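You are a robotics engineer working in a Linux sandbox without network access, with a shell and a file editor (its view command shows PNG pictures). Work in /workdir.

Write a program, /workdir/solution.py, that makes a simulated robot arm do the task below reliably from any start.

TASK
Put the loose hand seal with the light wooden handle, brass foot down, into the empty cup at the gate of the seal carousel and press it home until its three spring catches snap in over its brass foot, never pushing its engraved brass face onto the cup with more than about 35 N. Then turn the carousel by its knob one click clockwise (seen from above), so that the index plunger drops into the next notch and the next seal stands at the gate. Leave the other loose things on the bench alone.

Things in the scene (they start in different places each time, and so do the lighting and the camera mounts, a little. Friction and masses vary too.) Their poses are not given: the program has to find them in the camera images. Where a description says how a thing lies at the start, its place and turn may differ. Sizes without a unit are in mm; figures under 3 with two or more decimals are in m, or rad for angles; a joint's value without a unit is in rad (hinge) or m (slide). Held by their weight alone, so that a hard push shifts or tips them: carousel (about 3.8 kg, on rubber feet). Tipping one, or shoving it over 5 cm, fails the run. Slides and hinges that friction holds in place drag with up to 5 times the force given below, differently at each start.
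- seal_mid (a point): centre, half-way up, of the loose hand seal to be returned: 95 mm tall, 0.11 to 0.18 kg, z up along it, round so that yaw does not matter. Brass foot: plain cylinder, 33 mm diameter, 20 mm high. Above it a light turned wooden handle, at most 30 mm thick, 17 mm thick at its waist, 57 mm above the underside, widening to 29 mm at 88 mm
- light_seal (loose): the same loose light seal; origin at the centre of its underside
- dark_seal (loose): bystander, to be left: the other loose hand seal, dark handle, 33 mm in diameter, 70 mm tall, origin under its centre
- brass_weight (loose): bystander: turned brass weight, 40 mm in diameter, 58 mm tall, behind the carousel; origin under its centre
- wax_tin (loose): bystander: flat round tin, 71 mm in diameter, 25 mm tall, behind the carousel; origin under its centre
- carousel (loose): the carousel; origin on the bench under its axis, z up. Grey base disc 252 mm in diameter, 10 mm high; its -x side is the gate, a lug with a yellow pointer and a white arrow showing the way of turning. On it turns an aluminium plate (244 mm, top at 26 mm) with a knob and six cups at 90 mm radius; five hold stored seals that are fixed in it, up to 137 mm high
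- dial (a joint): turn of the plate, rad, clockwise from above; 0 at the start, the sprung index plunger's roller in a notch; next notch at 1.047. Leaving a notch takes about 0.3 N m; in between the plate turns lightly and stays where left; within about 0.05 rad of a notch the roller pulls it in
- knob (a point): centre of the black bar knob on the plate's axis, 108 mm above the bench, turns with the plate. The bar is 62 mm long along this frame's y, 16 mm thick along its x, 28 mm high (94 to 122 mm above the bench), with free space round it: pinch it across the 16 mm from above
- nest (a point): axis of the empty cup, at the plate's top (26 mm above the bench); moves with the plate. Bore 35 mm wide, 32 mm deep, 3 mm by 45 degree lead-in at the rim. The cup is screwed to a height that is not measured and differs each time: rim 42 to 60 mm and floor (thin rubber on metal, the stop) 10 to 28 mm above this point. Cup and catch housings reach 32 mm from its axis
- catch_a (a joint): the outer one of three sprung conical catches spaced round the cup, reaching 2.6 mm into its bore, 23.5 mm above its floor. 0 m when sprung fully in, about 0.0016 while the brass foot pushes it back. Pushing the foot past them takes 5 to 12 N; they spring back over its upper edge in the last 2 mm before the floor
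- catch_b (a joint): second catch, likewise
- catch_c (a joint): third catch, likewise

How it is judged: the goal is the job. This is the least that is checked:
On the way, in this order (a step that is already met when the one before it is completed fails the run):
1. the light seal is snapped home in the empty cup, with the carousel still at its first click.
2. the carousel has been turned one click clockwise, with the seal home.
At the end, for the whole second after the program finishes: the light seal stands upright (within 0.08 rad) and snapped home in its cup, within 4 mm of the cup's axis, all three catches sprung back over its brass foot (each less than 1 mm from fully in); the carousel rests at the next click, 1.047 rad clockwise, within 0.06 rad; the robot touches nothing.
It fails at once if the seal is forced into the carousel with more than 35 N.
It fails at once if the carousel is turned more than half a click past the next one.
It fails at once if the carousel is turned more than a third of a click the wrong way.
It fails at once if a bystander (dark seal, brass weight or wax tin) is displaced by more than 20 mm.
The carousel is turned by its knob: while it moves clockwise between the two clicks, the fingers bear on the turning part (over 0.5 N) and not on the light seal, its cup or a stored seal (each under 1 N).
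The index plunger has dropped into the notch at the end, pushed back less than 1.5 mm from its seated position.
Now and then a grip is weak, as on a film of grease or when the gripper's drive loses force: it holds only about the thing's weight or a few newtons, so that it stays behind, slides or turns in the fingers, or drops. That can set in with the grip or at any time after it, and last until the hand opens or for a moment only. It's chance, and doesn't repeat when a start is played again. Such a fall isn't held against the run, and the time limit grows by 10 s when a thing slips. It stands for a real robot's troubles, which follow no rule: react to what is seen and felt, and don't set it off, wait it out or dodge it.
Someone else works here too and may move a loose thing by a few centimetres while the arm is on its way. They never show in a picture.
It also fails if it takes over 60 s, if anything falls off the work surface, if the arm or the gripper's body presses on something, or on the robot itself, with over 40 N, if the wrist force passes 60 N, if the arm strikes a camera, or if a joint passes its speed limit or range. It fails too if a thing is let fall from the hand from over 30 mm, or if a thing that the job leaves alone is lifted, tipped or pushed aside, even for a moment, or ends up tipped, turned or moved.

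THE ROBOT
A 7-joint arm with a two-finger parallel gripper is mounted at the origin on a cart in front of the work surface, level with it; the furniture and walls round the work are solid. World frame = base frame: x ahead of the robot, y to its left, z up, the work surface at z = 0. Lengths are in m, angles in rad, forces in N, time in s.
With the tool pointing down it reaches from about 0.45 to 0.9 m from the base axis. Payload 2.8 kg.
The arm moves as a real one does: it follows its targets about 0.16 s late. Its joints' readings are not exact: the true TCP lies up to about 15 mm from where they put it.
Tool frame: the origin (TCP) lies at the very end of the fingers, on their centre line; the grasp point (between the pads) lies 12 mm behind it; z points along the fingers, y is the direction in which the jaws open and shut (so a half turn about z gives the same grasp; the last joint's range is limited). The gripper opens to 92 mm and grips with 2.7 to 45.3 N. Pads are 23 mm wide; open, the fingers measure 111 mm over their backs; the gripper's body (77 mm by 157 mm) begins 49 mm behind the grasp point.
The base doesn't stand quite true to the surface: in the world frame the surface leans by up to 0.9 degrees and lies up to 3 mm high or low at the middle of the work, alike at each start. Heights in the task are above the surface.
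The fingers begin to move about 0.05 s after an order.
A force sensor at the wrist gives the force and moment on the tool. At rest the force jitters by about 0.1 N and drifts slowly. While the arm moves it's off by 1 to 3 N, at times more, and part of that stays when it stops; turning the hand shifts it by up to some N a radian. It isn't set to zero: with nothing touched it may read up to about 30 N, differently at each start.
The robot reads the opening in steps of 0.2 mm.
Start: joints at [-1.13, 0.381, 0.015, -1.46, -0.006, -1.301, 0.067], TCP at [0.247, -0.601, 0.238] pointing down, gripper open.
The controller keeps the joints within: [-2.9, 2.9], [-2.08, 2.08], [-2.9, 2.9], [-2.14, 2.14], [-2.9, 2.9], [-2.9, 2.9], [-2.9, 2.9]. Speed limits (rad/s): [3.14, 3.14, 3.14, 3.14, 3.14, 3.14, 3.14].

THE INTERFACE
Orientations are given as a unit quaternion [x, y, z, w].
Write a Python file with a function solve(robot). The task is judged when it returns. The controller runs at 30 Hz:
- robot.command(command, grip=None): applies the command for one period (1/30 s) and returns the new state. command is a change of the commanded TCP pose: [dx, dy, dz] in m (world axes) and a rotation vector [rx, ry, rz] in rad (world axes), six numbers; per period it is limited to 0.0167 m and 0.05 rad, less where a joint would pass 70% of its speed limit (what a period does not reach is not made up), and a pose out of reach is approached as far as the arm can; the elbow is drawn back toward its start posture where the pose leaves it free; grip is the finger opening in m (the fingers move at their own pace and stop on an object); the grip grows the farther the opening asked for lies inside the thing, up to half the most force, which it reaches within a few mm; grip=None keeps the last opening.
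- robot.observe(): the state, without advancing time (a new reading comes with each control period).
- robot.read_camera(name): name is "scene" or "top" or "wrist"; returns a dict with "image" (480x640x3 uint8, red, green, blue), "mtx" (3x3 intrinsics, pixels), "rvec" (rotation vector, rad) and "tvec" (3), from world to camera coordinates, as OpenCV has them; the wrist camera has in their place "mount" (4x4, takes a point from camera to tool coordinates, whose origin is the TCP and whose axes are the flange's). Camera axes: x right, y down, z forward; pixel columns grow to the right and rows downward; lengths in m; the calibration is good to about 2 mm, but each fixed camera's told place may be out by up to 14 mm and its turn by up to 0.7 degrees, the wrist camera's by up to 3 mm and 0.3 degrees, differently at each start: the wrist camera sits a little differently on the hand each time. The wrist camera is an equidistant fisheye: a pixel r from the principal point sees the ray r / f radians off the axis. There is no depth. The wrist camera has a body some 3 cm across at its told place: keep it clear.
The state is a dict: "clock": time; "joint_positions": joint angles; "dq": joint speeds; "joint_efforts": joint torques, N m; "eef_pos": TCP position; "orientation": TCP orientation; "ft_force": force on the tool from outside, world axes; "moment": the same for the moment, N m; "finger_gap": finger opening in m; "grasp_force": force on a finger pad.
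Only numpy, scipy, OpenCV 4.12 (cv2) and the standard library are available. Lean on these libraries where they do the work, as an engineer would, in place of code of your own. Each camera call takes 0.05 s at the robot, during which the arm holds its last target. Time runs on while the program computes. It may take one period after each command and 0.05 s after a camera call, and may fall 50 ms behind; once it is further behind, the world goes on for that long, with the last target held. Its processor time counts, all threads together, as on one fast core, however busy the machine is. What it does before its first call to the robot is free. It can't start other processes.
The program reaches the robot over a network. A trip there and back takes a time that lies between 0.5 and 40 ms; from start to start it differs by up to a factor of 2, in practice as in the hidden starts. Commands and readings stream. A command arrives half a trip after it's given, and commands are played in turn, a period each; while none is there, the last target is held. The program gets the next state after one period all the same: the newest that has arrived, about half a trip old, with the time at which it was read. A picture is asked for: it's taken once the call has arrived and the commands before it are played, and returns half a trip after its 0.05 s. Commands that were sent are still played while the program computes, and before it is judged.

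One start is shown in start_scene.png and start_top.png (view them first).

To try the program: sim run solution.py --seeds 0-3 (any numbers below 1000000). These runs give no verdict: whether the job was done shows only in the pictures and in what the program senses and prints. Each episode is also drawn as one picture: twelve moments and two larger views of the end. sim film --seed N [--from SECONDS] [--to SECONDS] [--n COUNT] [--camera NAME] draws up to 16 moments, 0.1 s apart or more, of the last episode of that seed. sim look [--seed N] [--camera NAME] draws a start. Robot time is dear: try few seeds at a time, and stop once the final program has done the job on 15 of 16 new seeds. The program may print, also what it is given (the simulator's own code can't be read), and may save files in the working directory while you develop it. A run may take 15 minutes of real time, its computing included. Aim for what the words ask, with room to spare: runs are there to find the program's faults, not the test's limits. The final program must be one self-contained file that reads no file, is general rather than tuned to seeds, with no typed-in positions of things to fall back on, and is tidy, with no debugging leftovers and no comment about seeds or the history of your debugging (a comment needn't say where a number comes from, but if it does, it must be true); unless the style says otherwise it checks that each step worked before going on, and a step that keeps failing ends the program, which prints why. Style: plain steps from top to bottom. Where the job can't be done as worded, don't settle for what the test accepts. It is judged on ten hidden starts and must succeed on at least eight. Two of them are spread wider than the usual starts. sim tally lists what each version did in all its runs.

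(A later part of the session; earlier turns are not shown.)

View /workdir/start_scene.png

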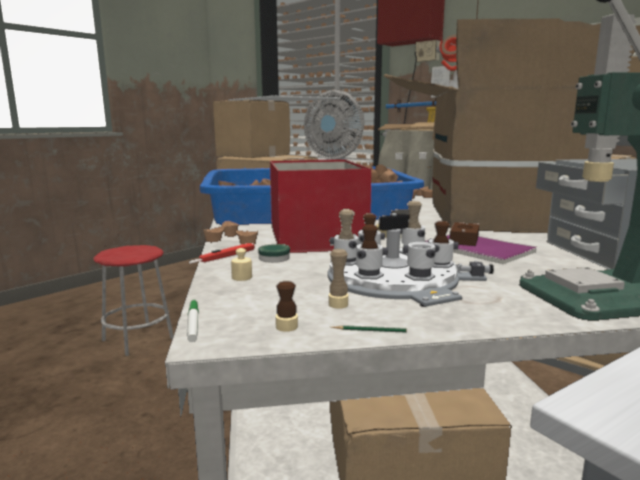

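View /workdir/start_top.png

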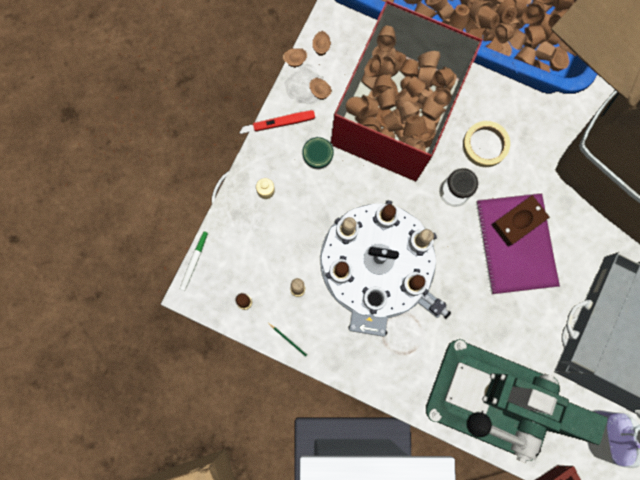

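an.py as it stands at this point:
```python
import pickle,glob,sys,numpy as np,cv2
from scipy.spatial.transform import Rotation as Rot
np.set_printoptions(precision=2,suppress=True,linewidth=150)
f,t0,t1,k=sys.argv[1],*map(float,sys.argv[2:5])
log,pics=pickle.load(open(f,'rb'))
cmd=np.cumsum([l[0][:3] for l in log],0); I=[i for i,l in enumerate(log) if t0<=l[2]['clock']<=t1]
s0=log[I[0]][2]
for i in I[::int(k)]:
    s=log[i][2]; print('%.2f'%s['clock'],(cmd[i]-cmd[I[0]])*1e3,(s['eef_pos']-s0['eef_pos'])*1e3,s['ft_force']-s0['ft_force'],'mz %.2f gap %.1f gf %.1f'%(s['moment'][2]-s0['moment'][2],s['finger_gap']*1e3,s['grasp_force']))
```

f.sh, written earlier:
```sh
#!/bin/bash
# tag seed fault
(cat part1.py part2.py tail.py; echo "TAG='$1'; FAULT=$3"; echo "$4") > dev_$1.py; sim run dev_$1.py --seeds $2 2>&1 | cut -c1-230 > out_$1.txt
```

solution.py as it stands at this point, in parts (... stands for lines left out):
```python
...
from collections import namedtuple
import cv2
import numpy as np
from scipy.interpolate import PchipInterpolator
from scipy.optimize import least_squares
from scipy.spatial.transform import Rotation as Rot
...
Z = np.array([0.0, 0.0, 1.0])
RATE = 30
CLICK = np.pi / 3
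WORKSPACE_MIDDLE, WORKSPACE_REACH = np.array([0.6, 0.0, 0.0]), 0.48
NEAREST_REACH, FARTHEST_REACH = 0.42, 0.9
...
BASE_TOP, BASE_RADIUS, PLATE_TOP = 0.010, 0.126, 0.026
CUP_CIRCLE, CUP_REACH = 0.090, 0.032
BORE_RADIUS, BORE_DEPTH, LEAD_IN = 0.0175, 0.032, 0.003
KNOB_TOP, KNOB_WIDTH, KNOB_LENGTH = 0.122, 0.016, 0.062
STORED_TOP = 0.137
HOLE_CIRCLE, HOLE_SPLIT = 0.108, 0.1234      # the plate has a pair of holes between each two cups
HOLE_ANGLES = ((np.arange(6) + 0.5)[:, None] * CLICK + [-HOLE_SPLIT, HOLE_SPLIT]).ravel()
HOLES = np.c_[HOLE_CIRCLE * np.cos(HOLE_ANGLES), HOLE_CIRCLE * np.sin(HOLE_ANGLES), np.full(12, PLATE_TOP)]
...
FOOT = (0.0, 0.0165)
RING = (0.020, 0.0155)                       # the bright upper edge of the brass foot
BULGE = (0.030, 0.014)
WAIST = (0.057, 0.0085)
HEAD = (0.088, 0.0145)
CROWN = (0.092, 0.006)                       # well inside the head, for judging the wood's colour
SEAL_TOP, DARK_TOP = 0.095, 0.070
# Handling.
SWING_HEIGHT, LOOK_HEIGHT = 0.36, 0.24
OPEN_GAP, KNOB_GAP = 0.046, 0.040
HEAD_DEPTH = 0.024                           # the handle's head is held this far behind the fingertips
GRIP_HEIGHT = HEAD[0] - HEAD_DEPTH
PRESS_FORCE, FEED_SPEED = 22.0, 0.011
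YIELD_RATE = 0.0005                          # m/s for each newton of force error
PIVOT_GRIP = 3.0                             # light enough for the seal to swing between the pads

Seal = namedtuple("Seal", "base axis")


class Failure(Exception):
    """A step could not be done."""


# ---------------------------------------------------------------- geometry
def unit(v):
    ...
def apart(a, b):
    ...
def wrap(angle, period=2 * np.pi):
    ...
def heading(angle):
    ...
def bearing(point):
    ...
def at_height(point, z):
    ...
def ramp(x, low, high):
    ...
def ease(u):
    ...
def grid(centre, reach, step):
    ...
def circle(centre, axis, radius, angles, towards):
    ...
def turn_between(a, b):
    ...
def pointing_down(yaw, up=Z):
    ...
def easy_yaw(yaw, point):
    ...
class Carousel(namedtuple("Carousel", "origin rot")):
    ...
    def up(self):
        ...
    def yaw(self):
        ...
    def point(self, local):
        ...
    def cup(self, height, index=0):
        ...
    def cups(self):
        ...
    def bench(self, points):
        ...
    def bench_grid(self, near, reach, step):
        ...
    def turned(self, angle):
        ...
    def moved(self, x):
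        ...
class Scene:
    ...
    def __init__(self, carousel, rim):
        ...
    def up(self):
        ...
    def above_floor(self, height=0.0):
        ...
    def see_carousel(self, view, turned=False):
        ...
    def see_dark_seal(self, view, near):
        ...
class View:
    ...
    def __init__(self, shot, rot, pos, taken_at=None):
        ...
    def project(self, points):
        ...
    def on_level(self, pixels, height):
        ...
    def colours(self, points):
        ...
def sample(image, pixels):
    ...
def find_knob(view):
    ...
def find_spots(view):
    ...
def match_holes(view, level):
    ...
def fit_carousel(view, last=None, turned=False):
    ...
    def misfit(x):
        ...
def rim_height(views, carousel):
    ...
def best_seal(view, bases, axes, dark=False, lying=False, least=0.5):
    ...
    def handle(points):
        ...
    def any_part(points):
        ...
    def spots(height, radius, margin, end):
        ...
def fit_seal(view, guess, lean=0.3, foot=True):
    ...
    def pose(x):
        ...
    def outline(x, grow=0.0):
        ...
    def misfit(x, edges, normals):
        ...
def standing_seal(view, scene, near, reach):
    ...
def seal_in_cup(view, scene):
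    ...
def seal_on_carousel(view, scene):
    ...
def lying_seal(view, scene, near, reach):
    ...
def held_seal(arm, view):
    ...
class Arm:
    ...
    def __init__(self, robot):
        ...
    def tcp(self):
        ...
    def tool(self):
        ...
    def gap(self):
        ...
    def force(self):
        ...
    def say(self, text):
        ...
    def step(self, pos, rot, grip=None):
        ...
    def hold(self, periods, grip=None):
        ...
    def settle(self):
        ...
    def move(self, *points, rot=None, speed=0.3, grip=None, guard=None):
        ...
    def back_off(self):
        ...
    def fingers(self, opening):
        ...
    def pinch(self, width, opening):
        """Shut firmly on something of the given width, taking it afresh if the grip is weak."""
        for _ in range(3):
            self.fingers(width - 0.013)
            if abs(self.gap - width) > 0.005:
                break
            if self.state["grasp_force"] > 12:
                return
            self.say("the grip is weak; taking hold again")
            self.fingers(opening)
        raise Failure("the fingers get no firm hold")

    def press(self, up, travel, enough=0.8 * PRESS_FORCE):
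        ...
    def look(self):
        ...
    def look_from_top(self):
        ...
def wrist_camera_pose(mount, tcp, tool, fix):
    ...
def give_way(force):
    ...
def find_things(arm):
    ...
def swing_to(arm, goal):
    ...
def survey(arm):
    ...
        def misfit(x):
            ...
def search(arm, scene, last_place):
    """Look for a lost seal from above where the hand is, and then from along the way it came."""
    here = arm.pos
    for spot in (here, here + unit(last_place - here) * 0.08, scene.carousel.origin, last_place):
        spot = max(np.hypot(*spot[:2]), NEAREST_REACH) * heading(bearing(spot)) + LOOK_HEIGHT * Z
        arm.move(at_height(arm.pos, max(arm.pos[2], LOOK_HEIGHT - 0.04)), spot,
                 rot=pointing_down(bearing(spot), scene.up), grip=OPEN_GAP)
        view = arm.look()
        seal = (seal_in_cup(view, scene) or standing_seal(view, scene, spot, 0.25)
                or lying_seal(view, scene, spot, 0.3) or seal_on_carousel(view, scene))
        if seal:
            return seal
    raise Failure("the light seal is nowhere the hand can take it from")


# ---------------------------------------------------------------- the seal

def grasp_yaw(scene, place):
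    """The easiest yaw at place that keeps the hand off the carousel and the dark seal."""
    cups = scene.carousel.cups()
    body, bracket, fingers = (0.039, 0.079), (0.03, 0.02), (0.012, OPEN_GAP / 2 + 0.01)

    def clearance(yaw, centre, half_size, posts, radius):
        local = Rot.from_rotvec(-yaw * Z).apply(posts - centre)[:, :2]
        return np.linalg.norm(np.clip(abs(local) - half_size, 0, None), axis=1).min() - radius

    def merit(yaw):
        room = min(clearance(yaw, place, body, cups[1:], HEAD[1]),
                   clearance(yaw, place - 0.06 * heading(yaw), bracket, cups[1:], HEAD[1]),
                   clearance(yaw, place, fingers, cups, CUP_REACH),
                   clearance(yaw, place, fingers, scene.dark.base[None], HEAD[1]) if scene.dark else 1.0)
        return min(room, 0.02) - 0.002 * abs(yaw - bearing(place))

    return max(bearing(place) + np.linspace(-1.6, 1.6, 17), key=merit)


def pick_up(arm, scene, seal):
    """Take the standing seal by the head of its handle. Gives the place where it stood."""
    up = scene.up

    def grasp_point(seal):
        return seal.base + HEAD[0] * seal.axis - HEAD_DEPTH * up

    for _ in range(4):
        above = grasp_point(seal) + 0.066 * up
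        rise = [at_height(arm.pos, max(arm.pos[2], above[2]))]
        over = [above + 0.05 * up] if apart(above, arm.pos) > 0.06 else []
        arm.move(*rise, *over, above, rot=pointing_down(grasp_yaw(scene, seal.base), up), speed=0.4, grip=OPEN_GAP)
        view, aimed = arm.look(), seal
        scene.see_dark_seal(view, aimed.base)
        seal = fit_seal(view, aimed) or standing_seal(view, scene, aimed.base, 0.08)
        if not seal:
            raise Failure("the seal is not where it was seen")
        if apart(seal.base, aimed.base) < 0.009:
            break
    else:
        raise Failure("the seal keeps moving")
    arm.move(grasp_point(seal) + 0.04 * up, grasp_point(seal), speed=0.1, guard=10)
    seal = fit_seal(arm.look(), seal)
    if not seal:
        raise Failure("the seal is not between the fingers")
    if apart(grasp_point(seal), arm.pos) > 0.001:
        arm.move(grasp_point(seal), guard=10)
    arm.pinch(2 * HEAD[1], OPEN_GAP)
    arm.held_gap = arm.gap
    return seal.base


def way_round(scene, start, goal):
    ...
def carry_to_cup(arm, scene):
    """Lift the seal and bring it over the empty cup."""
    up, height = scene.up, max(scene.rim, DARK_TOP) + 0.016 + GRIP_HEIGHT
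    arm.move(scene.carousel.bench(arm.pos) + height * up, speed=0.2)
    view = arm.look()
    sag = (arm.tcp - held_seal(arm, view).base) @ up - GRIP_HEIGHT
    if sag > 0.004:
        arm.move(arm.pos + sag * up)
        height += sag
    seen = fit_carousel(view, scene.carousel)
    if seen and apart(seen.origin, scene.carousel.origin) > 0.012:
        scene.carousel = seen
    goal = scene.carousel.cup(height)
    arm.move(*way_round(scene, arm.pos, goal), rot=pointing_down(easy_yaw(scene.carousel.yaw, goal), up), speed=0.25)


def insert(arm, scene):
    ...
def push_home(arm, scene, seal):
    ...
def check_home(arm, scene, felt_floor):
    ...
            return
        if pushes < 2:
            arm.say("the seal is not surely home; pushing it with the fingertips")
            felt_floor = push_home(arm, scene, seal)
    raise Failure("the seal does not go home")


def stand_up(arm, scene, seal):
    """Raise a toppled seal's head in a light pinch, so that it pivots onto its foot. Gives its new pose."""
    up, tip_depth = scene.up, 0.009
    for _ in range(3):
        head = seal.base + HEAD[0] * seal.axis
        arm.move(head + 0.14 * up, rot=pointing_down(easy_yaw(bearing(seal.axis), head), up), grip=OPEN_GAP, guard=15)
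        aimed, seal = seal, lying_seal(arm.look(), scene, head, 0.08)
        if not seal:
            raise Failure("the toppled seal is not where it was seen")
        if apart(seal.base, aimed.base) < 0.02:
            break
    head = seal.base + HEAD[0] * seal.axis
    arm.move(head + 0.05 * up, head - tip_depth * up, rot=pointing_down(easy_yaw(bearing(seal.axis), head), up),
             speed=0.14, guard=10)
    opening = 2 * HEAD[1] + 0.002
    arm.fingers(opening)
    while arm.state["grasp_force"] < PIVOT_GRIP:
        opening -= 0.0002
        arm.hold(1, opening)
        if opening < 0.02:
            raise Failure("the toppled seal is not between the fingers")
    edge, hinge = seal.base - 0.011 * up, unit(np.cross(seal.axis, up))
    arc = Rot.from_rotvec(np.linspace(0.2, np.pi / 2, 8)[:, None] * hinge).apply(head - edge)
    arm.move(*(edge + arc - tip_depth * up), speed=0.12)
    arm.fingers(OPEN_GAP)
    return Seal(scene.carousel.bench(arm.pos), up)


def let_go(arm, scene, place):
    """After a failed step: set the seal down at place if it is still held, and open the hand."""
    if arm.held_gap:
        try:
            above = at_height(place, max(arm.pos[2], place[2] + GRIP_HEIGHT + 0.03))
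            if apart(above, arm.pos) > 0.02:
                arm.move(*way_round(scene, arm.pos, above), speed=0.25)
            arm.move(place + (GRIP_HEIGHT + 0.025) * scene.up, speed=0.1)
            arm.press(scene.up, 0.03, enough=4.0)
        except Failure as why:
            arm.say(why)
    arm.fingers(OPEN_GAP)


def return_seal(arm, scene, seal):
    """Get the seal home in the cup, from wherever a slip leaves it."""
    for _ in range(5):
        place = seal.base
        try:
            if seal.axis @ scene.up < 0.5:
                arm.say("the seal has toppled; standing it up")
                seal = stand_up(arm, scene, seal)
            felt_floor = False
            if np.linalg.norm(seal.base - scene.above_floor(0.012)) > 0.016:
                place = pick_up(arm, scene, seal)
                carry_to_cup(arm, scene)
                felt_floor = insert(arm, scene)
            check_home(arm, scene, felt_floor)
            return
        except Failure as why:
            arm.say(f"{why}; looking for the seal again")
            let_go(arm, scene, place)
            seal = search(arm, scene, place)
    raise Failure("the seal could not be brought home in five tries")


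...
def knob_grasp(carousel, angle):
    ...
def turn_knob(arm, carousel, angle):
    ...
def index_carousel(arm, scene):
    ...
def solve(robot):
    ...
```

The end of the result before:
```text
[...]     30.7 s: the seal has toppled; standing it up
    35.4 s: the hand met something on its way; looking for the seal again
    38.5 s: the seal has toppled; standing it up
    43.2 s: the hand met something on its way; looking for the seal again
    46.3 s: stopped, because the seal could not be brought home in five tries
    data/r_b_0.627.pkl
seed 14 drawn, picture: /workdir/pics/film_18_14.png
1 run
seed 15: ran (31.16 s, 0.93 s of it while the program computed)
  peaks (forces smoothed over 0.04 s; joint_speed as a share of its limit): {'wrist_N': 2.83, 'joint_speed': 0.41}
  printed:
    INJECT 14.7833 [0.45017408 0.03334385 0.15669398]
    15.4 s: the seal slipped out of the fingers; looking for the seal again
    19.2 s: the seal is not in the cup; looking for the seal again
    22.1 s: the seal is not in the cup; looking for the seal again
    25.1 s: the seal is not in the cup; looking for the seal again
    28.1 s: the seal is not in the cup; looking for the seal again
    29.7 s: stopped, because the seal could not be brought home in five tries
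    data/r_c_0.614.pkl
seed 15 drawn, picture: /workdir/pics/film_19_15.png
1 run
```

```bash
cd /workdir; python3 -c "
import cv2,numpy as np,pickle,glob
rows=[]
for f,t0 in (('a_0.619',15),('b_0.627',14),('c_0.614',15.5)):
  log,pics=pickle.load(open('data/r_%s.pkl'%f,'rb'))
  P=[(c,s) for n,c,s in pics if s['clock']>t0][:4]
  for c,s in P: print(f,s['clock'],s['eef_pos'].round(3))
  rows.append(np.hstack([cv2.convertScaleAbs(c['image'][:400,80:560,::-1],alpha=1.3) for c,s in P]))
cv2.imwrite('m.png',np.vstack(rows))"; python3 an.py data/r_a_0.619.pkl 18 24.5 5;  python3 an.py data/r_b_0.627.pkl 17.5 20 3; sim film --seed 11 --from 19.5 --to 25 --n 12 --camera wrist
```

View /workdir/m.png

```text
a_0.619 15.95 [0.442 0.07  0.24 ]
a_0.619 17.775 [0.351 0.205 0.151]
a_0.619 25.3583 [0.443 0.156 0.126]
a_0.619 27.6833 [0.443 0.156 0.24 ]
b_0.627 14.85 [0.473 0.09  0.24 ]
b_0.627 17.5083 [0.453 0.305 0.154]
b_0.627 22.625 [0.458 0.3   0.24 ]
b_0.627 25.6167 [0.454 0.299 0.152]
c_0.614 17.5333 [0.451 0.032 0.24 ]
c_0.614 19.1667 [0.45  0.031 0.188]
c_0.614 20.6833 [0.45  0.032 0.24 ]
c_0.614 22.0833 [0.45  0.032 0.189]
18.01 [0. 0. 0.] [0. 0. 0.] [0. 0. 0.] mz 0.00 gap 46.0 gf 0.0
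18.18 [  1.    -0.43 -14.21] [ 0.56 -0.35 -8.66] [-0.49  0.62  0.51] mz 0.01 gap 46.0 gf 0.0
18.34 [  2.14  -0.89 -33.18] [  1.46  -0.69 -23.55] [-0.09  0.19  0.22] mz 0.01 gap 46.0 gf 0.0
18.51 [  3.07  -1.26 -55.02] [  2.38  -0.97 -42.96] [-1.04  0.57 -0.39] mz 0.00 gap 46.0 gf 0.0
18.68 [  3.51  -1.42 -77.81] [  3.    -1.16 -65.01] [-0.43  1.08 -0.44] mz 0.01 gap 46.0 gf 0.0
18.84 [  3.51  -1.39 -99.66] [  3.19  -1.22 -87.64] [0.11 0.65 1.41] mz -0.00 gap 46.0 gf 0.0
19.01 [   3.41   -1.25 -118.66] [   3.18   -1.21 -108.96] [-0.97  1.22 -0.1 ] mz 0.02 gap 46.0 gf 0.0
19.18 [   3.23   -1.07 -132.89] [   3.14   -1.15 -127.13] [0.19 1.39 1.01] mz -0.00 gap 46.0 gf 0.0
19.34 [   3.08   -0.94 -140.45] [   3.04   -1.12 -140.36] [-0.06  0.98  0.06] mz 0.01 gap 46.0 gf 0.0
19.51 [   3.06   -0.92 -141.18] [   3.08   -1.18 -146.59] [-0.67  0.8  -0.16] mz 0.00 gap 46.0 gf 0.0
19.68 [   3.06   -0.92 -141.18] [   3.3    -1.23 -147.4 ] [-0.09  0.93  0.46] mz -0.01 gap 46.0 gf 0.0
19.84 [   3.06   -0.92 -141.18] [   3.32   -1.23 -147.43] [-0.3   0.74  0.25] mz 0.01 gap 33.3 gf 0.0
20.01 [   3.06   -0.92 -141.18] [   3.32   -1.26 -147.47] [-0.12  0.73  0.3 ] mz 0.01 gap 31.1 gf 0.0
20.18 [   3.06   -0.92 -141.18] [   3.31   -1.28 -147.51] [-0.11  0.58  0.25] mz 0.01 gap 30.6 gf 0.0
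20.34 [   3.06   -0.92 -141.18] [   3.31   -1.3  -147.53] [-0.07  0.85  0.15] mz 0.02 gap 29.7 gf 0.0
20.51 [   3.06   -0.92 -141.18] [   3.29   -1.3  -147.54] [-0.08  0.63  0.16] mz -0.00 gap 28.7 gf 0.1
20.68 [   3.08   -0.93 -141.03] [   3.31   -1.3  -147.53] [-0.19  0.69 -0.01] mz 0.01 gap 27.7 gf 5.7
20.84 [   3.8    -1.33 -136.26] [   3.22   -1.61 -147.27] [-0.13  0.78 -0.22] mz 0.01 gap 27.6 gf 7.9
21.01 [   6.07   -2.58 -126.06] [   2.67   -3.59 -142.61] [-0.3   0.74 -0.93] mz 0.02 gap 27.6 gf 7.9
21.18 [  10.94   -5.23 -112.27] [   6.03   -4.22 -131.14] [ 0.65 -0.21 -0.18] mz -0.01 gap 27.6 gf 7.9
21.34 [ 19.36  -9.77 -97.25] [  11.91   -6.52 -116.67] [-0.37  0.16 -0.84] mz 0.00 gap 27.6 gf 7.9
21.51 [ 31.32 -16.19 -83.47] [  20.81  -10.45 -101.73] [-0.64 -0.35 -1.83] mz 0.01 gap 27.6 gf 7.9
21.68 [ 45.75 -23.91 -72.93] [ 33.22 -16.93 -88.48] [-1.23  0.85 -1.04] mz 0.01 gap 27.6 gf 7.9
21.84 [ 60.79 -31.93 -66.54] [ 48.16 -24.72 -77.97] [-1.33 -0.1  -0.03] mz 0.01 gap 27.6 gf 7.9
22.01 [ 74.35 -39.16 -63.84] [ 62.62 -34.56 -71.58] [-1.54  1.08 -0.8 ] mz 0.01 gap 27.6 gf 7.9
22.18 [ 84.48 -44.54 -63.94] [ 77.72 -42.4  -69.78] [-0.29  0.52 -0.06] mz -0.00 gap 27.6 gf 7.9
22.34 [ 89.85 -47.39 -64.25] [ 86.15 -46.71 -70.24] [-0.4   1.34 -1.32] mz 0.01 gap 27.6 gf 7.9
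22.51 [ 90.36 -47.67 -64.29] [ 89.99 -47.84 -70.67] [ 0.06  1.34 -0.92] mz 0.01 gap 27.6 gf 7.9
22.68 [ 90.36 -47.67 -64.29] [ 90.09 -47.7  -71.51] [-0.35  0.78 -1.45] mz -0.00 gap 27.6 gf 7.9
22.84 [ 90.36 -47.67 -64.29] [ 89.74 -46.35 -71.1 ] [ 0.12  0.85 -1.46] mz 0.01 gap 27.6 gf 7.9
23.01 [ 90.36 -47.67 -64.29] [ 90.93 -46.79 -70.28] [-0.39  0.86 -0.74] mz -0.00 gap 27.6 gf 7.9
23.18 [ 90.36 -47.67 -64.29] [ 91.23 -47.26 -70.09] [-0.32  1.06 -1.28] mz 0.01 gap 27.6 gf 7.9
23.34 [ 90.36 -47.67 -64.29] [ 90.88 -47.81 -70.39] [-0.26  1.17 -1.17] mz 0.01 gap 27.6 gf 7.9
23.51 [ 90.36 -47.67 -64.29] [ 90.95 -48.06 -70.35] [-0.61  1.45 -0.41] mz 0.01 gap 33.1 gf 0.1
23.68 [ 90.36 -47.67 -64.29] [ 91.66 -48.02 -70.37] [-0.44  1.08 -0.11] mz 0.00 gap 45.5 gf 0.0
23.84 [ 90.36 -47.67 -64.29] [ 91.22 -48.03 -70.53] [-0.48  0.91  0.03] mz -0.00 gap 46.0 gf 0.0
24.01 [ 90.36 -47.67 -48.9 ] [ 90.42 -48.32 -69.61] [-0.13  1.69 -1.08] mz 0.02 gap 46.0 gf 0.0
24.18 [ 90.36 -47.67 -22.29] [ 88.21 -50.35 -51.28] [-1.16  1.07 -0.96] mz 0.01 gap 46.0 gf 0.0
24.34 [ 90.84 -48.19 -16.99] [ 90.48 -47.13 -29.12] [-0.98  2.54  0.01] mz 0.00 gap 46.0 gf 0.0
17.54 [0. 0. 0.] [0. 0. 0.] [0. 0. 0.] mz 0.00 gap 46.0 gf 0.0
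17.64 [ 0.19 -0.29 -2.64] [ 0.03  0.06 -0.24] [ 0.2  -0.51  0.12] mz -0.00 gap 46.0 gf 0.0
17.74 [ 0.56 -0.86 -8.09] [ 0.41  0.09 -1.64] [-0.18  0.45 -0.07] mz -0.01 gap 46.0 gf 0.0
17.84 [  1.08  -1.65 -15.94] [ 1.54  0.26 -4.9 ] [-0.51 -0.45  0.2 ] mz -0.01 gap 46.0 gf 0.0
17.94 [  1.68  -2.57 -25.79] [  2.38  -0.08 -11.99] [ 0.12 -0.06  0.56] mz 0.00 gap 46.0 gf 0.0
18.04 [  2.3   -3.52 -37.21] [  2.24  -1.51 -21.5 ] [ 1.28 -0.43 -0.36] mz 0.01 gap 46.0 gf 0.0
18.14 [  2.88  -4.4  -49.81] [  2.37  -2.85 -32.56] [ 0.82 -0.55  0.2 ] mz -0.01 gap 46.0 gf 0.0
18.24 [  3.35  -5.11 -63.17] [  2.72  -3.93 -44.8 ] [ 0.27  0.01 -0.83] mz -0.01 gap 46.0 gf 0.0
18.34 [  3.65  -5.57 -76.88] [  3.18  -4.75 -57.88] [ 0.02 -0.89 -0.87] mz -0.01 gap 46.0 gf 0.0
18.44 [  3.76  -5.74 -90.53] [  3.56  -5.28 -71.43] [ 0.47 -1.15 -0.8 ] mz 0.00 gap 46.0 gf 0.0
18.54 [   3.76   -5.73 -103.7 ] [  3.78  -5.53 -85.07] [ 0.28  1.17 -0.6 ] mz 0.00 gap 46.0 gf 0.0
18.64 [  4.48  -5.21 -91.92] [ 10.63  -2.9  -86.64] [-9.4  -3.11 47.67] mz 0.02 gap 45.9 gf 23.9
18.74 [  4.48  -5.21 -76.94] [ 12.1   -3.24 -85.92] [-1.02 -1.22 18.11] mz 0.00 gap 46.0 gf 8.4
18.84 [  4.48  -5.21 -76.94] [  4.34  -5.97 -83.7 ] [ 0.4  -0.23  0.99] mz 0.00 gap 46.0 gf 0.0
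18.94 [  4.48  -5.21 -76.94] [  2.73  -6.11 -81.8 ] [ 0.56 -0.39 -0.78] mz 0.01 gap 46.0 gf 0.0
19.04 [  4.48  -5.21 -76.94] [  2.41  -6.6  -80.52] [ 0.19 -0.63 -0.68] mz -0.00 gap 46.0 gf 0.0
19.14 [  4.48  -5.21 -76.94] [  3.16  -6.11 -79.39] [-0.11 -0.24 -0.07] mz 0.01 gap 46.0 gf 0.0
19.24 [  4.48  -5.21 -76.94] [  3.91  -5.6  -78.53] [ 0.52 -0.36 -0.23] mz -0.01 gap 46.0 gf 0.0
19.34 [  4.48  -5.21 -76.94] [  4.27  -5.34 -77.98] [ 0.22 -0.16 -0.34] mz -0.00 gap 46.0 gf 0.0
19.44 [  4.48  -5.21 -76.94] [  4.37  -5.27 -77.62] [ 0.4  -0.16  0.12] mz -0.00 gap 46.0 gf 0.0
19.54 [  4.48  -5.21 -76.94] [  4.45  -5.21 -77.32] [ 0.13 -0.21 -0.15] mz 0.00 gap 46.0 gf 0.0
19.64 [  4.48  -5.21 -76.94] [  4.52  -5.17 -77.06] [-0.04 -0.13 -0.01] mz -0.01 gap 46.0 gf 0.0
19.74 [  4.48  -5.21 -76.94] [  4.56  -5.12 -76.81] [ 0.28 -0.06 -0.27] mz -0.02 gap 46.0 gf 0.0
19.84 [  4.48  -5.21 -76.94] [  4.59  -5.08 -76.6 ] [ 0.08 -0.   -0.25] mz -0.00 gap 46.0 gf 0.0
19.94 [  4.48  -5.21 -76.94] [  4.66  -5.07 -76.38] [-0.03 -0.04 -0.11] mz -0.01 gap 46.0 gf 0.0
picture: /workdir/pics/part_2_11.png
```

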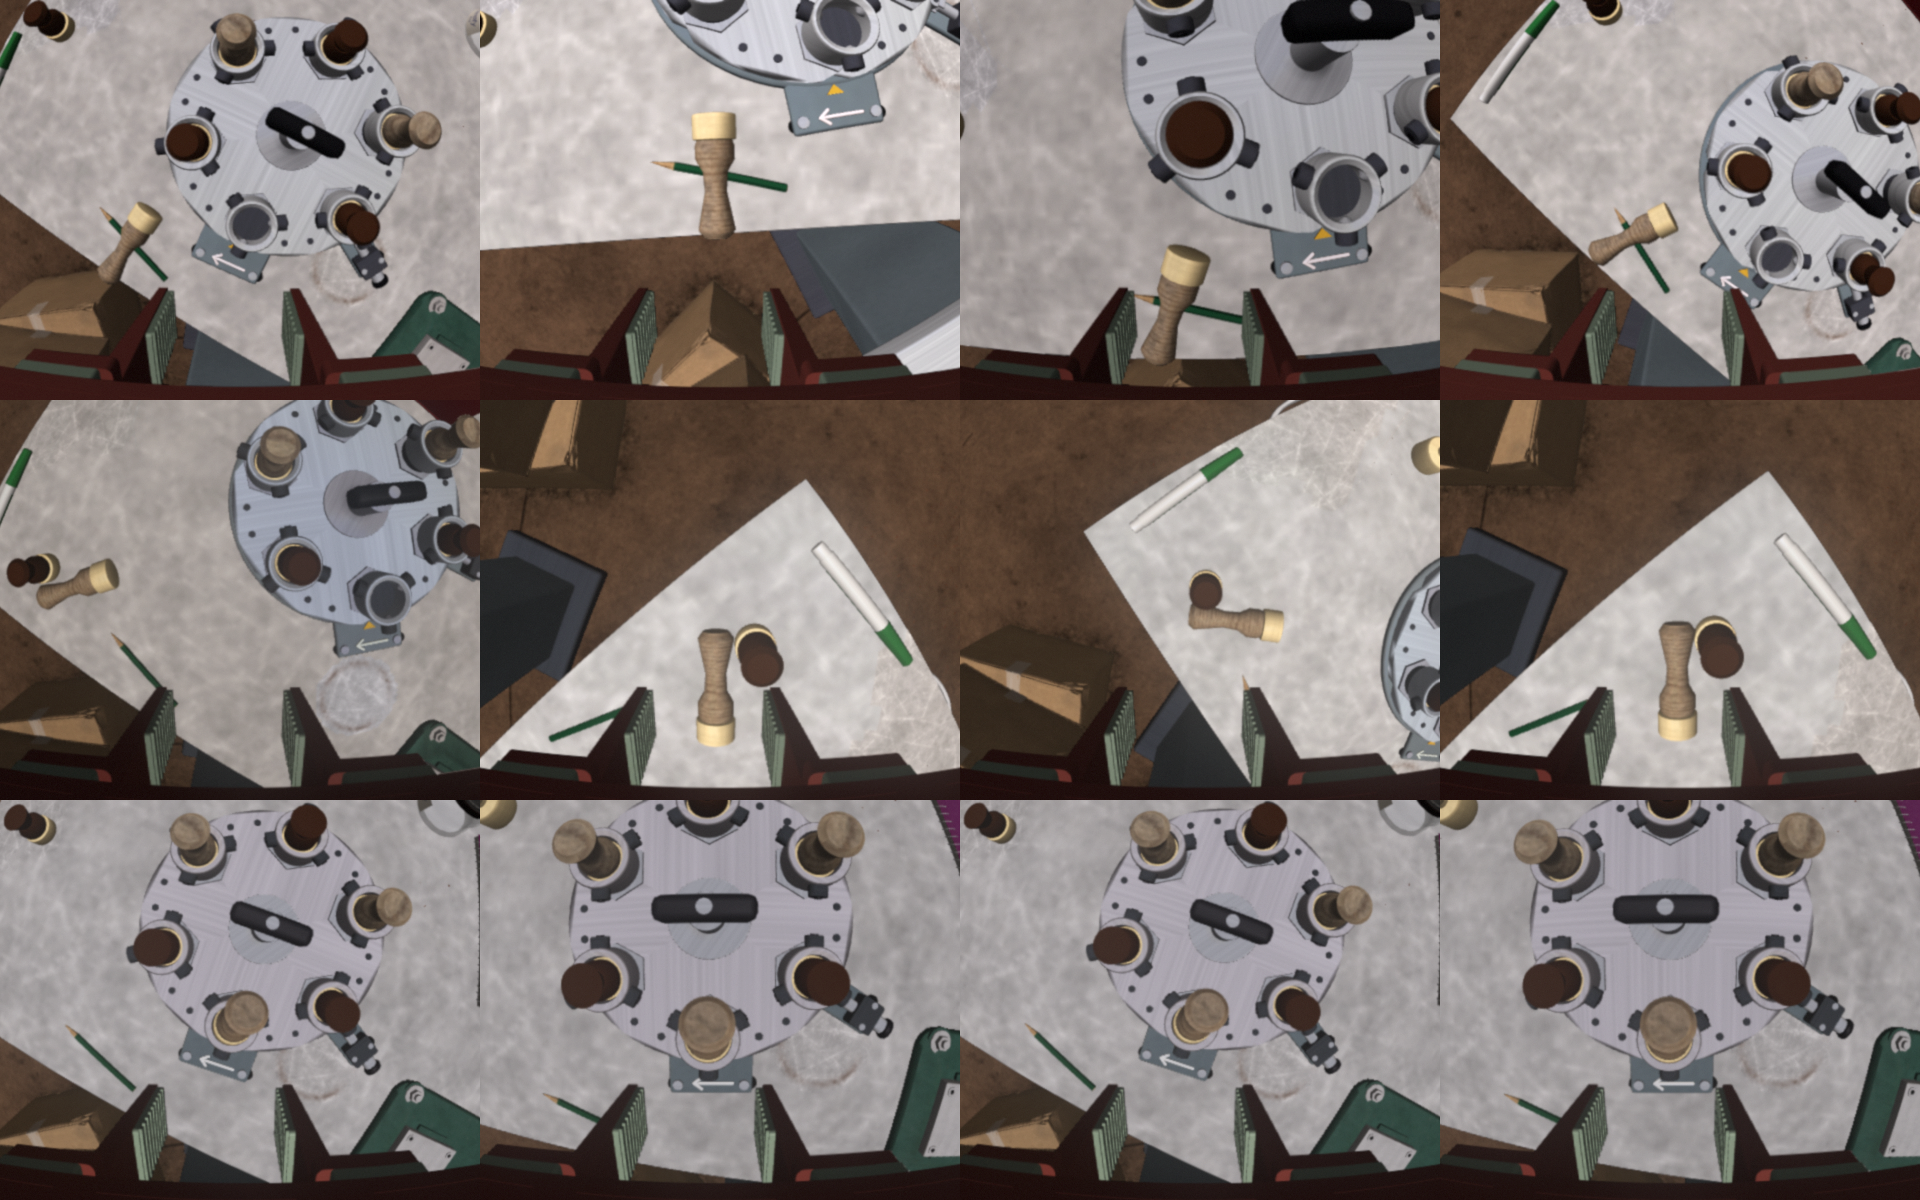

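View /workdir/pics/part_2_11.png

```bash
cd /workdir; sim film --seed 11 --from 20.6 --to 24.4 --n 12 --camera scene; sim film --seed 14 --from 12.6 --to 14.1 --n 12 --camera scene; python3 -c "
import cv2,numpy as np
o=[]
for f in ('pics/part_3_11.png','pics/part_4_14.png'):
  I=cv2.imread(f);print(I.shape)
  o.append(np.vstack([np.hstack([cv2.resize(I[r*225+80:r*225+190,c*300+90:c*300+240],None,fx=2.1,fy=2.1,interpolation=cv2.INTER_CUBIC) for r,c in [divmod(k,4) for k in range(j,j+6)]]) for j in (0,6)]))
cv2.imwrite('m.png',np.vstack(o))"
```

View /workdir/m.png

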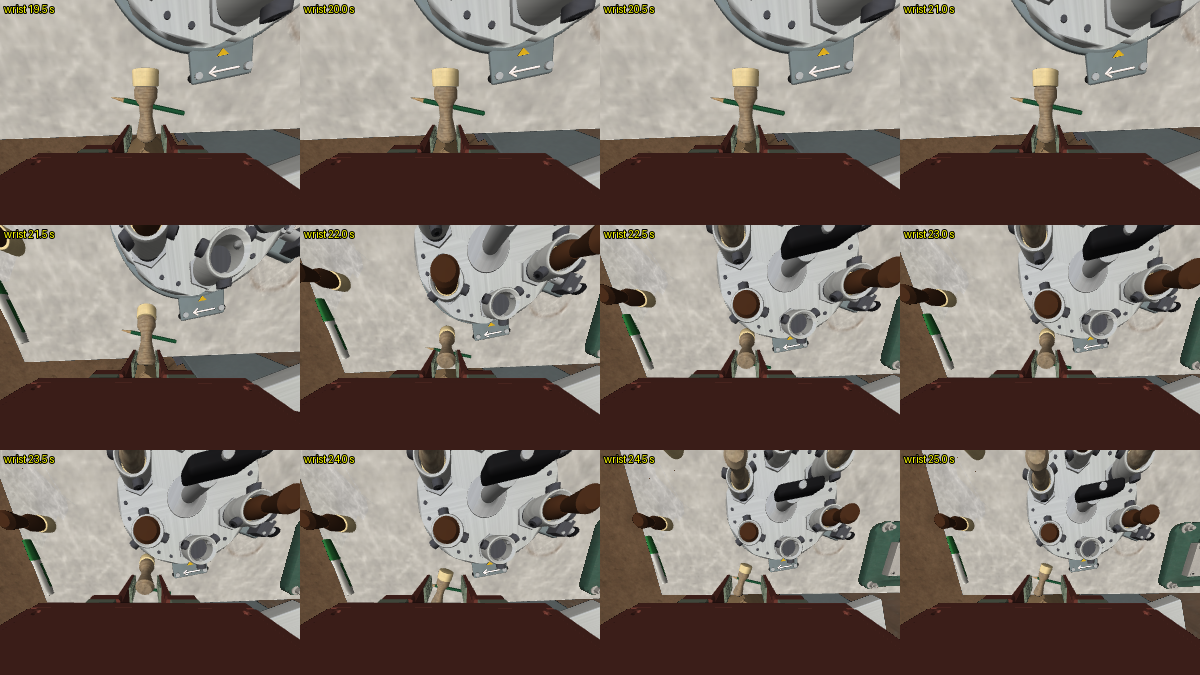

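```text
picture: /workdir/pics/part_3_11.png
picture: /workdir/pics/part_4_14.png
(675, 1200, 3)
(675, 1200, 3)
```

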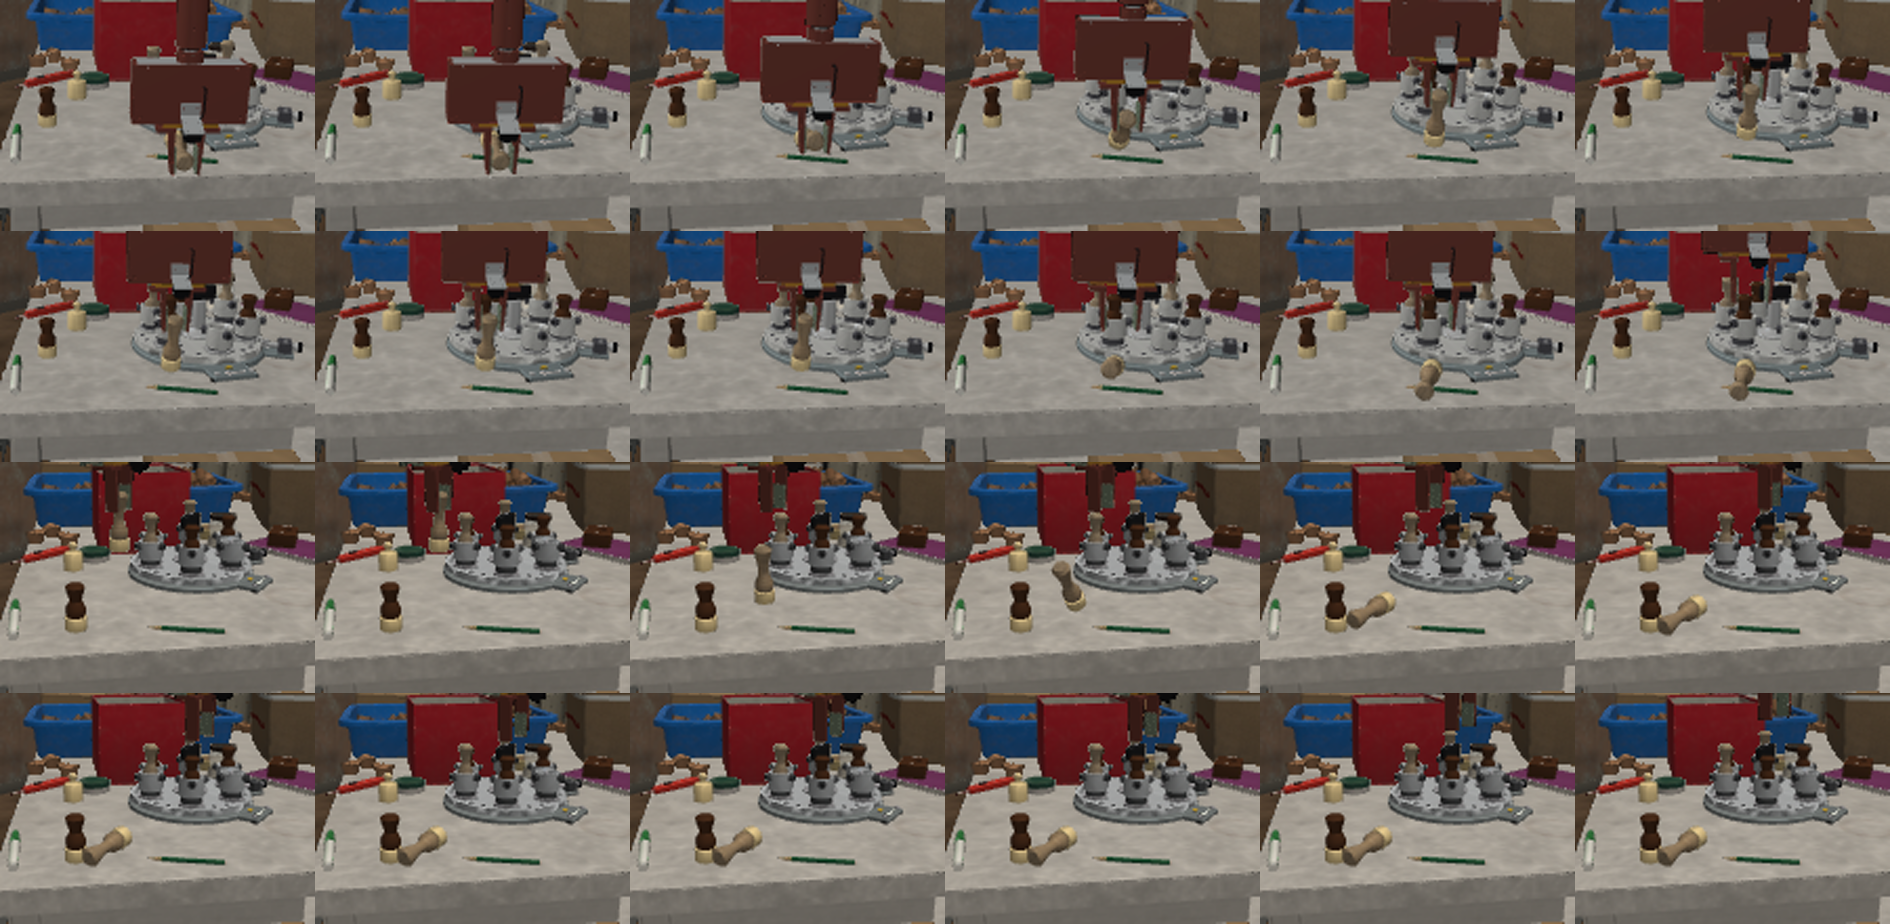

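```bash
cd /workdir; python3 - <<'E'
s=open('solution.py').read()
def rep(a,b):
    global s
    assert s.count(a)==1,a
    s=s.replace(a,b)
a=s.index("def grasp_yaw");b=s.index("def pick_up")
s=s[:a]+'''def room_for_hand(scene, tip, yaw):
    """Least sideways gap between the hand, its fingertips at tip, and the things that reach as high as it."""
    carousel, height = scene.carousel, (tip - scene.carousel.origin) @ scene.up
    posts = [(carousel.origin, BASE_RADIUS, PLATE_TOP), (carousel.origin, KNOB_LENGTH / 2, KNOB_TOP)]
    posts += [(cup, CUP_REACH, scene.rim) for cup in carousel.cups()]
    posts += [(cup, HEAD[1], STORED_TOP) for cup in carousel.cups()[1:]]
    posts += [(scene.dark.base, FOOT[1], DARK_TOP)] if scene.dark else []
    gaps = [1.0]
    for centre, radius, top in posts:
        local = Rot.from_rotvec(-yaw * Z).apply(centre - tip)[:2]
        gaps += [np.linalg.norm(np.clip(abs(local - [x, 0]) - half_size, 0, None)) - radius
                 for x, half_size, rise in HAND_PARTS if height + rise < top + 0.008]
    return min(gaps)


def grasp_yaw(scene, tip):
    """The easiest yaw that leaves the hand room at tip."""
    return max(bearing(tip) + np.linspace(-1.6, 1.6, 17),
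               key=lambda yaw: min(room_for_hand(scene, tip, yaw), 0.02) - 0.002 * abs(yaw - bearing(tip)))


'''+s[b:]
rep('''        arm.move(*rise, *over, above, rot=pointing_down(grasp_yaw(scene, seal.base), up), speed=0.4, grip=OPEN_GAP)
''','''        rot = pointing_down(grasp_yaw(scene, grasp_point(seal)), up)
        arm.move(*rise, *over, above, rot=rot, speed=0.4, grip=OPEN_GAP)
''')
rep('''
Seal = namedtuple''','''# The hand seen from above: (offset along the tool's x, half sizes, height above the fingertips).
HAND_PARTS = [(0.0, (0.012, OPEN_GAP / 2 + 0.01), 0.0),      # fingers
              (0.0, (0.039, 0.079), 0.061),                  # body
              (-0.06, (0.03, 0.02), 0.061)]                  # bracket on the body's back

Seal = namedtuple''')
a=s.index("def stand_up");b=s.index("def let_go")
s=s[:a]+'''def pick_up_askew(arm, scene, seal):
    """Raise a lying or leaning seal's head in a light pinch until it hangs upright, then grip it firmly."""
    up, lying = scene.up, seal.axis @ scene.up < 0.5
    depth = 0.009 if lying else 0.016

    def grasp(seal):
        tip = seal.base + HEAD[0] * seal.axis - depth * up
        return tip, easy_yaw(bearing(seal.axis - up), tip)

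    for _ in range(3 if lying else 0):
        tip, yaw = grasp(seal)
        arm.move(tip + 0.15 * up, rot=pointing_down(yaw, up), grip=OPEN_GAP, guard=15)
        view, aimed = arm.look(), seal
        scene.see_dark_seal(view, tip)
        seal = lying_seal(view, scene, aimed.base, 0.08)
        if not seal:
            raise Failure("the toppled seal is not where it was seen")
        if apart(seal.base, aimed.base) < 0.02:
            break
    tip, yaw = grasp(seal)
    if room_for_hand(scene, tip, yaw) < 0.002:
        raise Failure("there is no room for the hand where the seal lies")
    arm.move(tip + 0.05 * up, rot=pointing_down(yaw, up), grip=OPEN_GAP, guard=10)
    arm.move(tip, speed=0.08, guard=10)

    opening = 2 * HEAD[1] + 0.002
    arm.fingers(opening)
    while arm.state["grasp_force"] < PIVOT_GRIP:
        opening -= 0.0002
        arm.hold(1, opening)
        if opening < 0.02:
            raise Failure("the seal is not between the fingers")
    part = np.linspace(0.125, 1, 8)[:, None]
    axes = Rot.from_rotvec(part * turn_between(seal.axis, up).as_rotvec()).apply(seal.axis)
    arm.move(*(seal.base + HEAD[0] * axes + (0.006 * part - depth) * up), speed=0.12)
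    arm.fingers(2 * HEAD[1] - SQUEEZE)
    if arm.gap < 2 * HEAD[1] - 0.006:
        raise Failure("the seal slipped out of the fingers")
    arm.held_gap = arm.gap


'''+s[b:]
rep("width - 0.013","width - SQUEEZE")
rep("PIVOT_GRIP = 3.0 ","SQUEEZE = 0.013                              # a firm grip asks for this much less than the thing's width\nPIVOT_GRIP = 3.0 ")
a=s.index("    for _ in range(5):\n        place = seal.base");b=s.index('    raise Failure("the seal could not be brought')
s=s[:a]+'''    place, in_cup = seal.base, False
    for tries_left in (4, 3, 2, 1, 0):
        try:
            felt_floor = False
            if not in_cup:
                if seal.axis @ scene.up < 0.99 or apart(seal.base, scene.above_floor()) < CUP_REACH:
                    arm.say("the seal is lying or leaning; letting it hang upright")
                    pick_up_askew(arm, scene, seal)
                else:
                    place = pick_up(arm, scene, seal)
                carry_to_cup(arm, scene)
                felt_floor = insert(arm, scene)
            check_home(arm, scene, felt_floor)
            return
        except Failure as why:
            arm.say(why)
            let_go(arm, scene, place)
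            if tries_left:
                seal, in_cup = search(arm, scene, place)
'''+s[b:]
rep('''    """Look for a lost seal from above where the hand is, and then from along the way it came."""''','''    """Look for a lost seal from here, then along the way it came. Gives it, and whether it is in the cup."""''')
rep('''        seal = (seal_in_cup(view, scene) or standing_seal(view, scene, spot, 0.25)
                or lying_seal(view, scene, spot, 0.3) or seal_on_carousel(view, scene))
        if seal:
            return seal
''','''        in_cup = seal_in_cup(view, scene)
        seal = (in_cup or standing_seal(view, scene, spot, 0.25) or seal_on_carousel(view, scene)
                or lying_seal(view, scene, spot, 0.3))
        if seal:
            return seal, in_cup is not None
''')
rep("rot=pointing_down(easy_yaw(scene.carousel.yaw, goal), up), speed=0.25)","rot=pointing_down(easy_yaw(scene.carousel.yaw, goal), up), speed=0.2)")
# set-down uses the seal's real depth in the fingers conservatively
rep('''            above = at_height(place, max(arm.pos[2], place[2] + GRIP_HEIGHT + 0.03))''','''            above = at_height(place, max(arm.pos[2], place[2] + GRIP_HEIGHT + HEAD_DEPTH))''')
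rep('''            arm.move(place + (GRIP_HEIGHT + 0.025) * scene.up, speed=0.1)
            arm.press(scene.up, 0.03, enough=4.0)''','''            arm.move(place + (GRIP_HEIGHT + HEAD_DEPTH) * scene.up, speed=0.1)
            arm.press(scene.up, HEAD_DEPTH + 0.006, enough=4.0)''')
open('solution.py','w').write(s)
E
./f.sh a 11 "('carry_to_cup',62,0.031,8)" & ./f.sh b 16 "('carry_to_cup',50,0.031,12)" & ./f.sh c 15 "('insert',2,0.031,14)" & wait;  cat out_a.txt out_b.txt out_c.txt
```

```text
seed 11: ran (53.78 s, 0.88 s of it while the program computed)
  peaks (forces smoothed over 0.04 s; joint_speed as a share of its limit): {'wrist_N': 19.52, 'joint_speed': 0.69}
  printed:
    INJECT 13.8 [0.46778155 0.18544633 0.14717475]
    14.2 s: the seal slipped out of the fingers
    16.1 s: the seal is lying or leaning; letting it hang upright
    38.2 s: the seal is not surely home; pushing it with the fingertips
    43.5 s: the seal is home: floor felt, foot seen -0.4 mm from it
    52.4 s: the carousel is at the next click, -0.0014 rad off
    data/r_a_0.619.pkl
seed 11 drawn, picture: /workdir/pics/film_21_11.png
1 run
seed 16: ran (43.11 s, 0.64 s of it while the program computed)
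  peaks (forces smoothed over 0.04 s; joint_speed as a share of its limit): {'wrist_N': 16.87, 'joint_speed': 0.43}; upsets: ['light_seal was moved 20 mm at 7.1 s']
  printed:
    INJECT 13.3583 [0.53101115 0.22467783 0.15837982]
    13.9 s: the seal slipped out of the fingers
    33.3 s: the seal is home: floor felt, foot seen -0.9 mm from it
    41.7 s: the carousel is at the next click, -0.0001 rad off
    data/r_b_0.596.pkl
seed 16 drawn, picture: /workdir/pics/film_23_16.png
1 run
seed 15: ran (36.28 s, 0.43 s of it while the program computed)
  peaks (forces smoothed over 0.04 s; joint_speed as a share of its limit): {'wrist_N': 19.26, 'joint_speed': 0.43}
  printed:
    INJECT 15.6 [0.45001718 0.03268288 0.15640526]
    16.2 s: the seal slipped out of the fingers
    19.9 s: the seal is not surely home; pushing it with the fingertips
    26.6 s: the seal is home: floor felt, foot seen -0.7 mm from it
    34.9 s: the carousel is at the next click, -0.0008 rad off
    data/r_c_0.614.pkl
seed 15 drawn, picture: /workdir/pics/film_22_15.png
1 run
```

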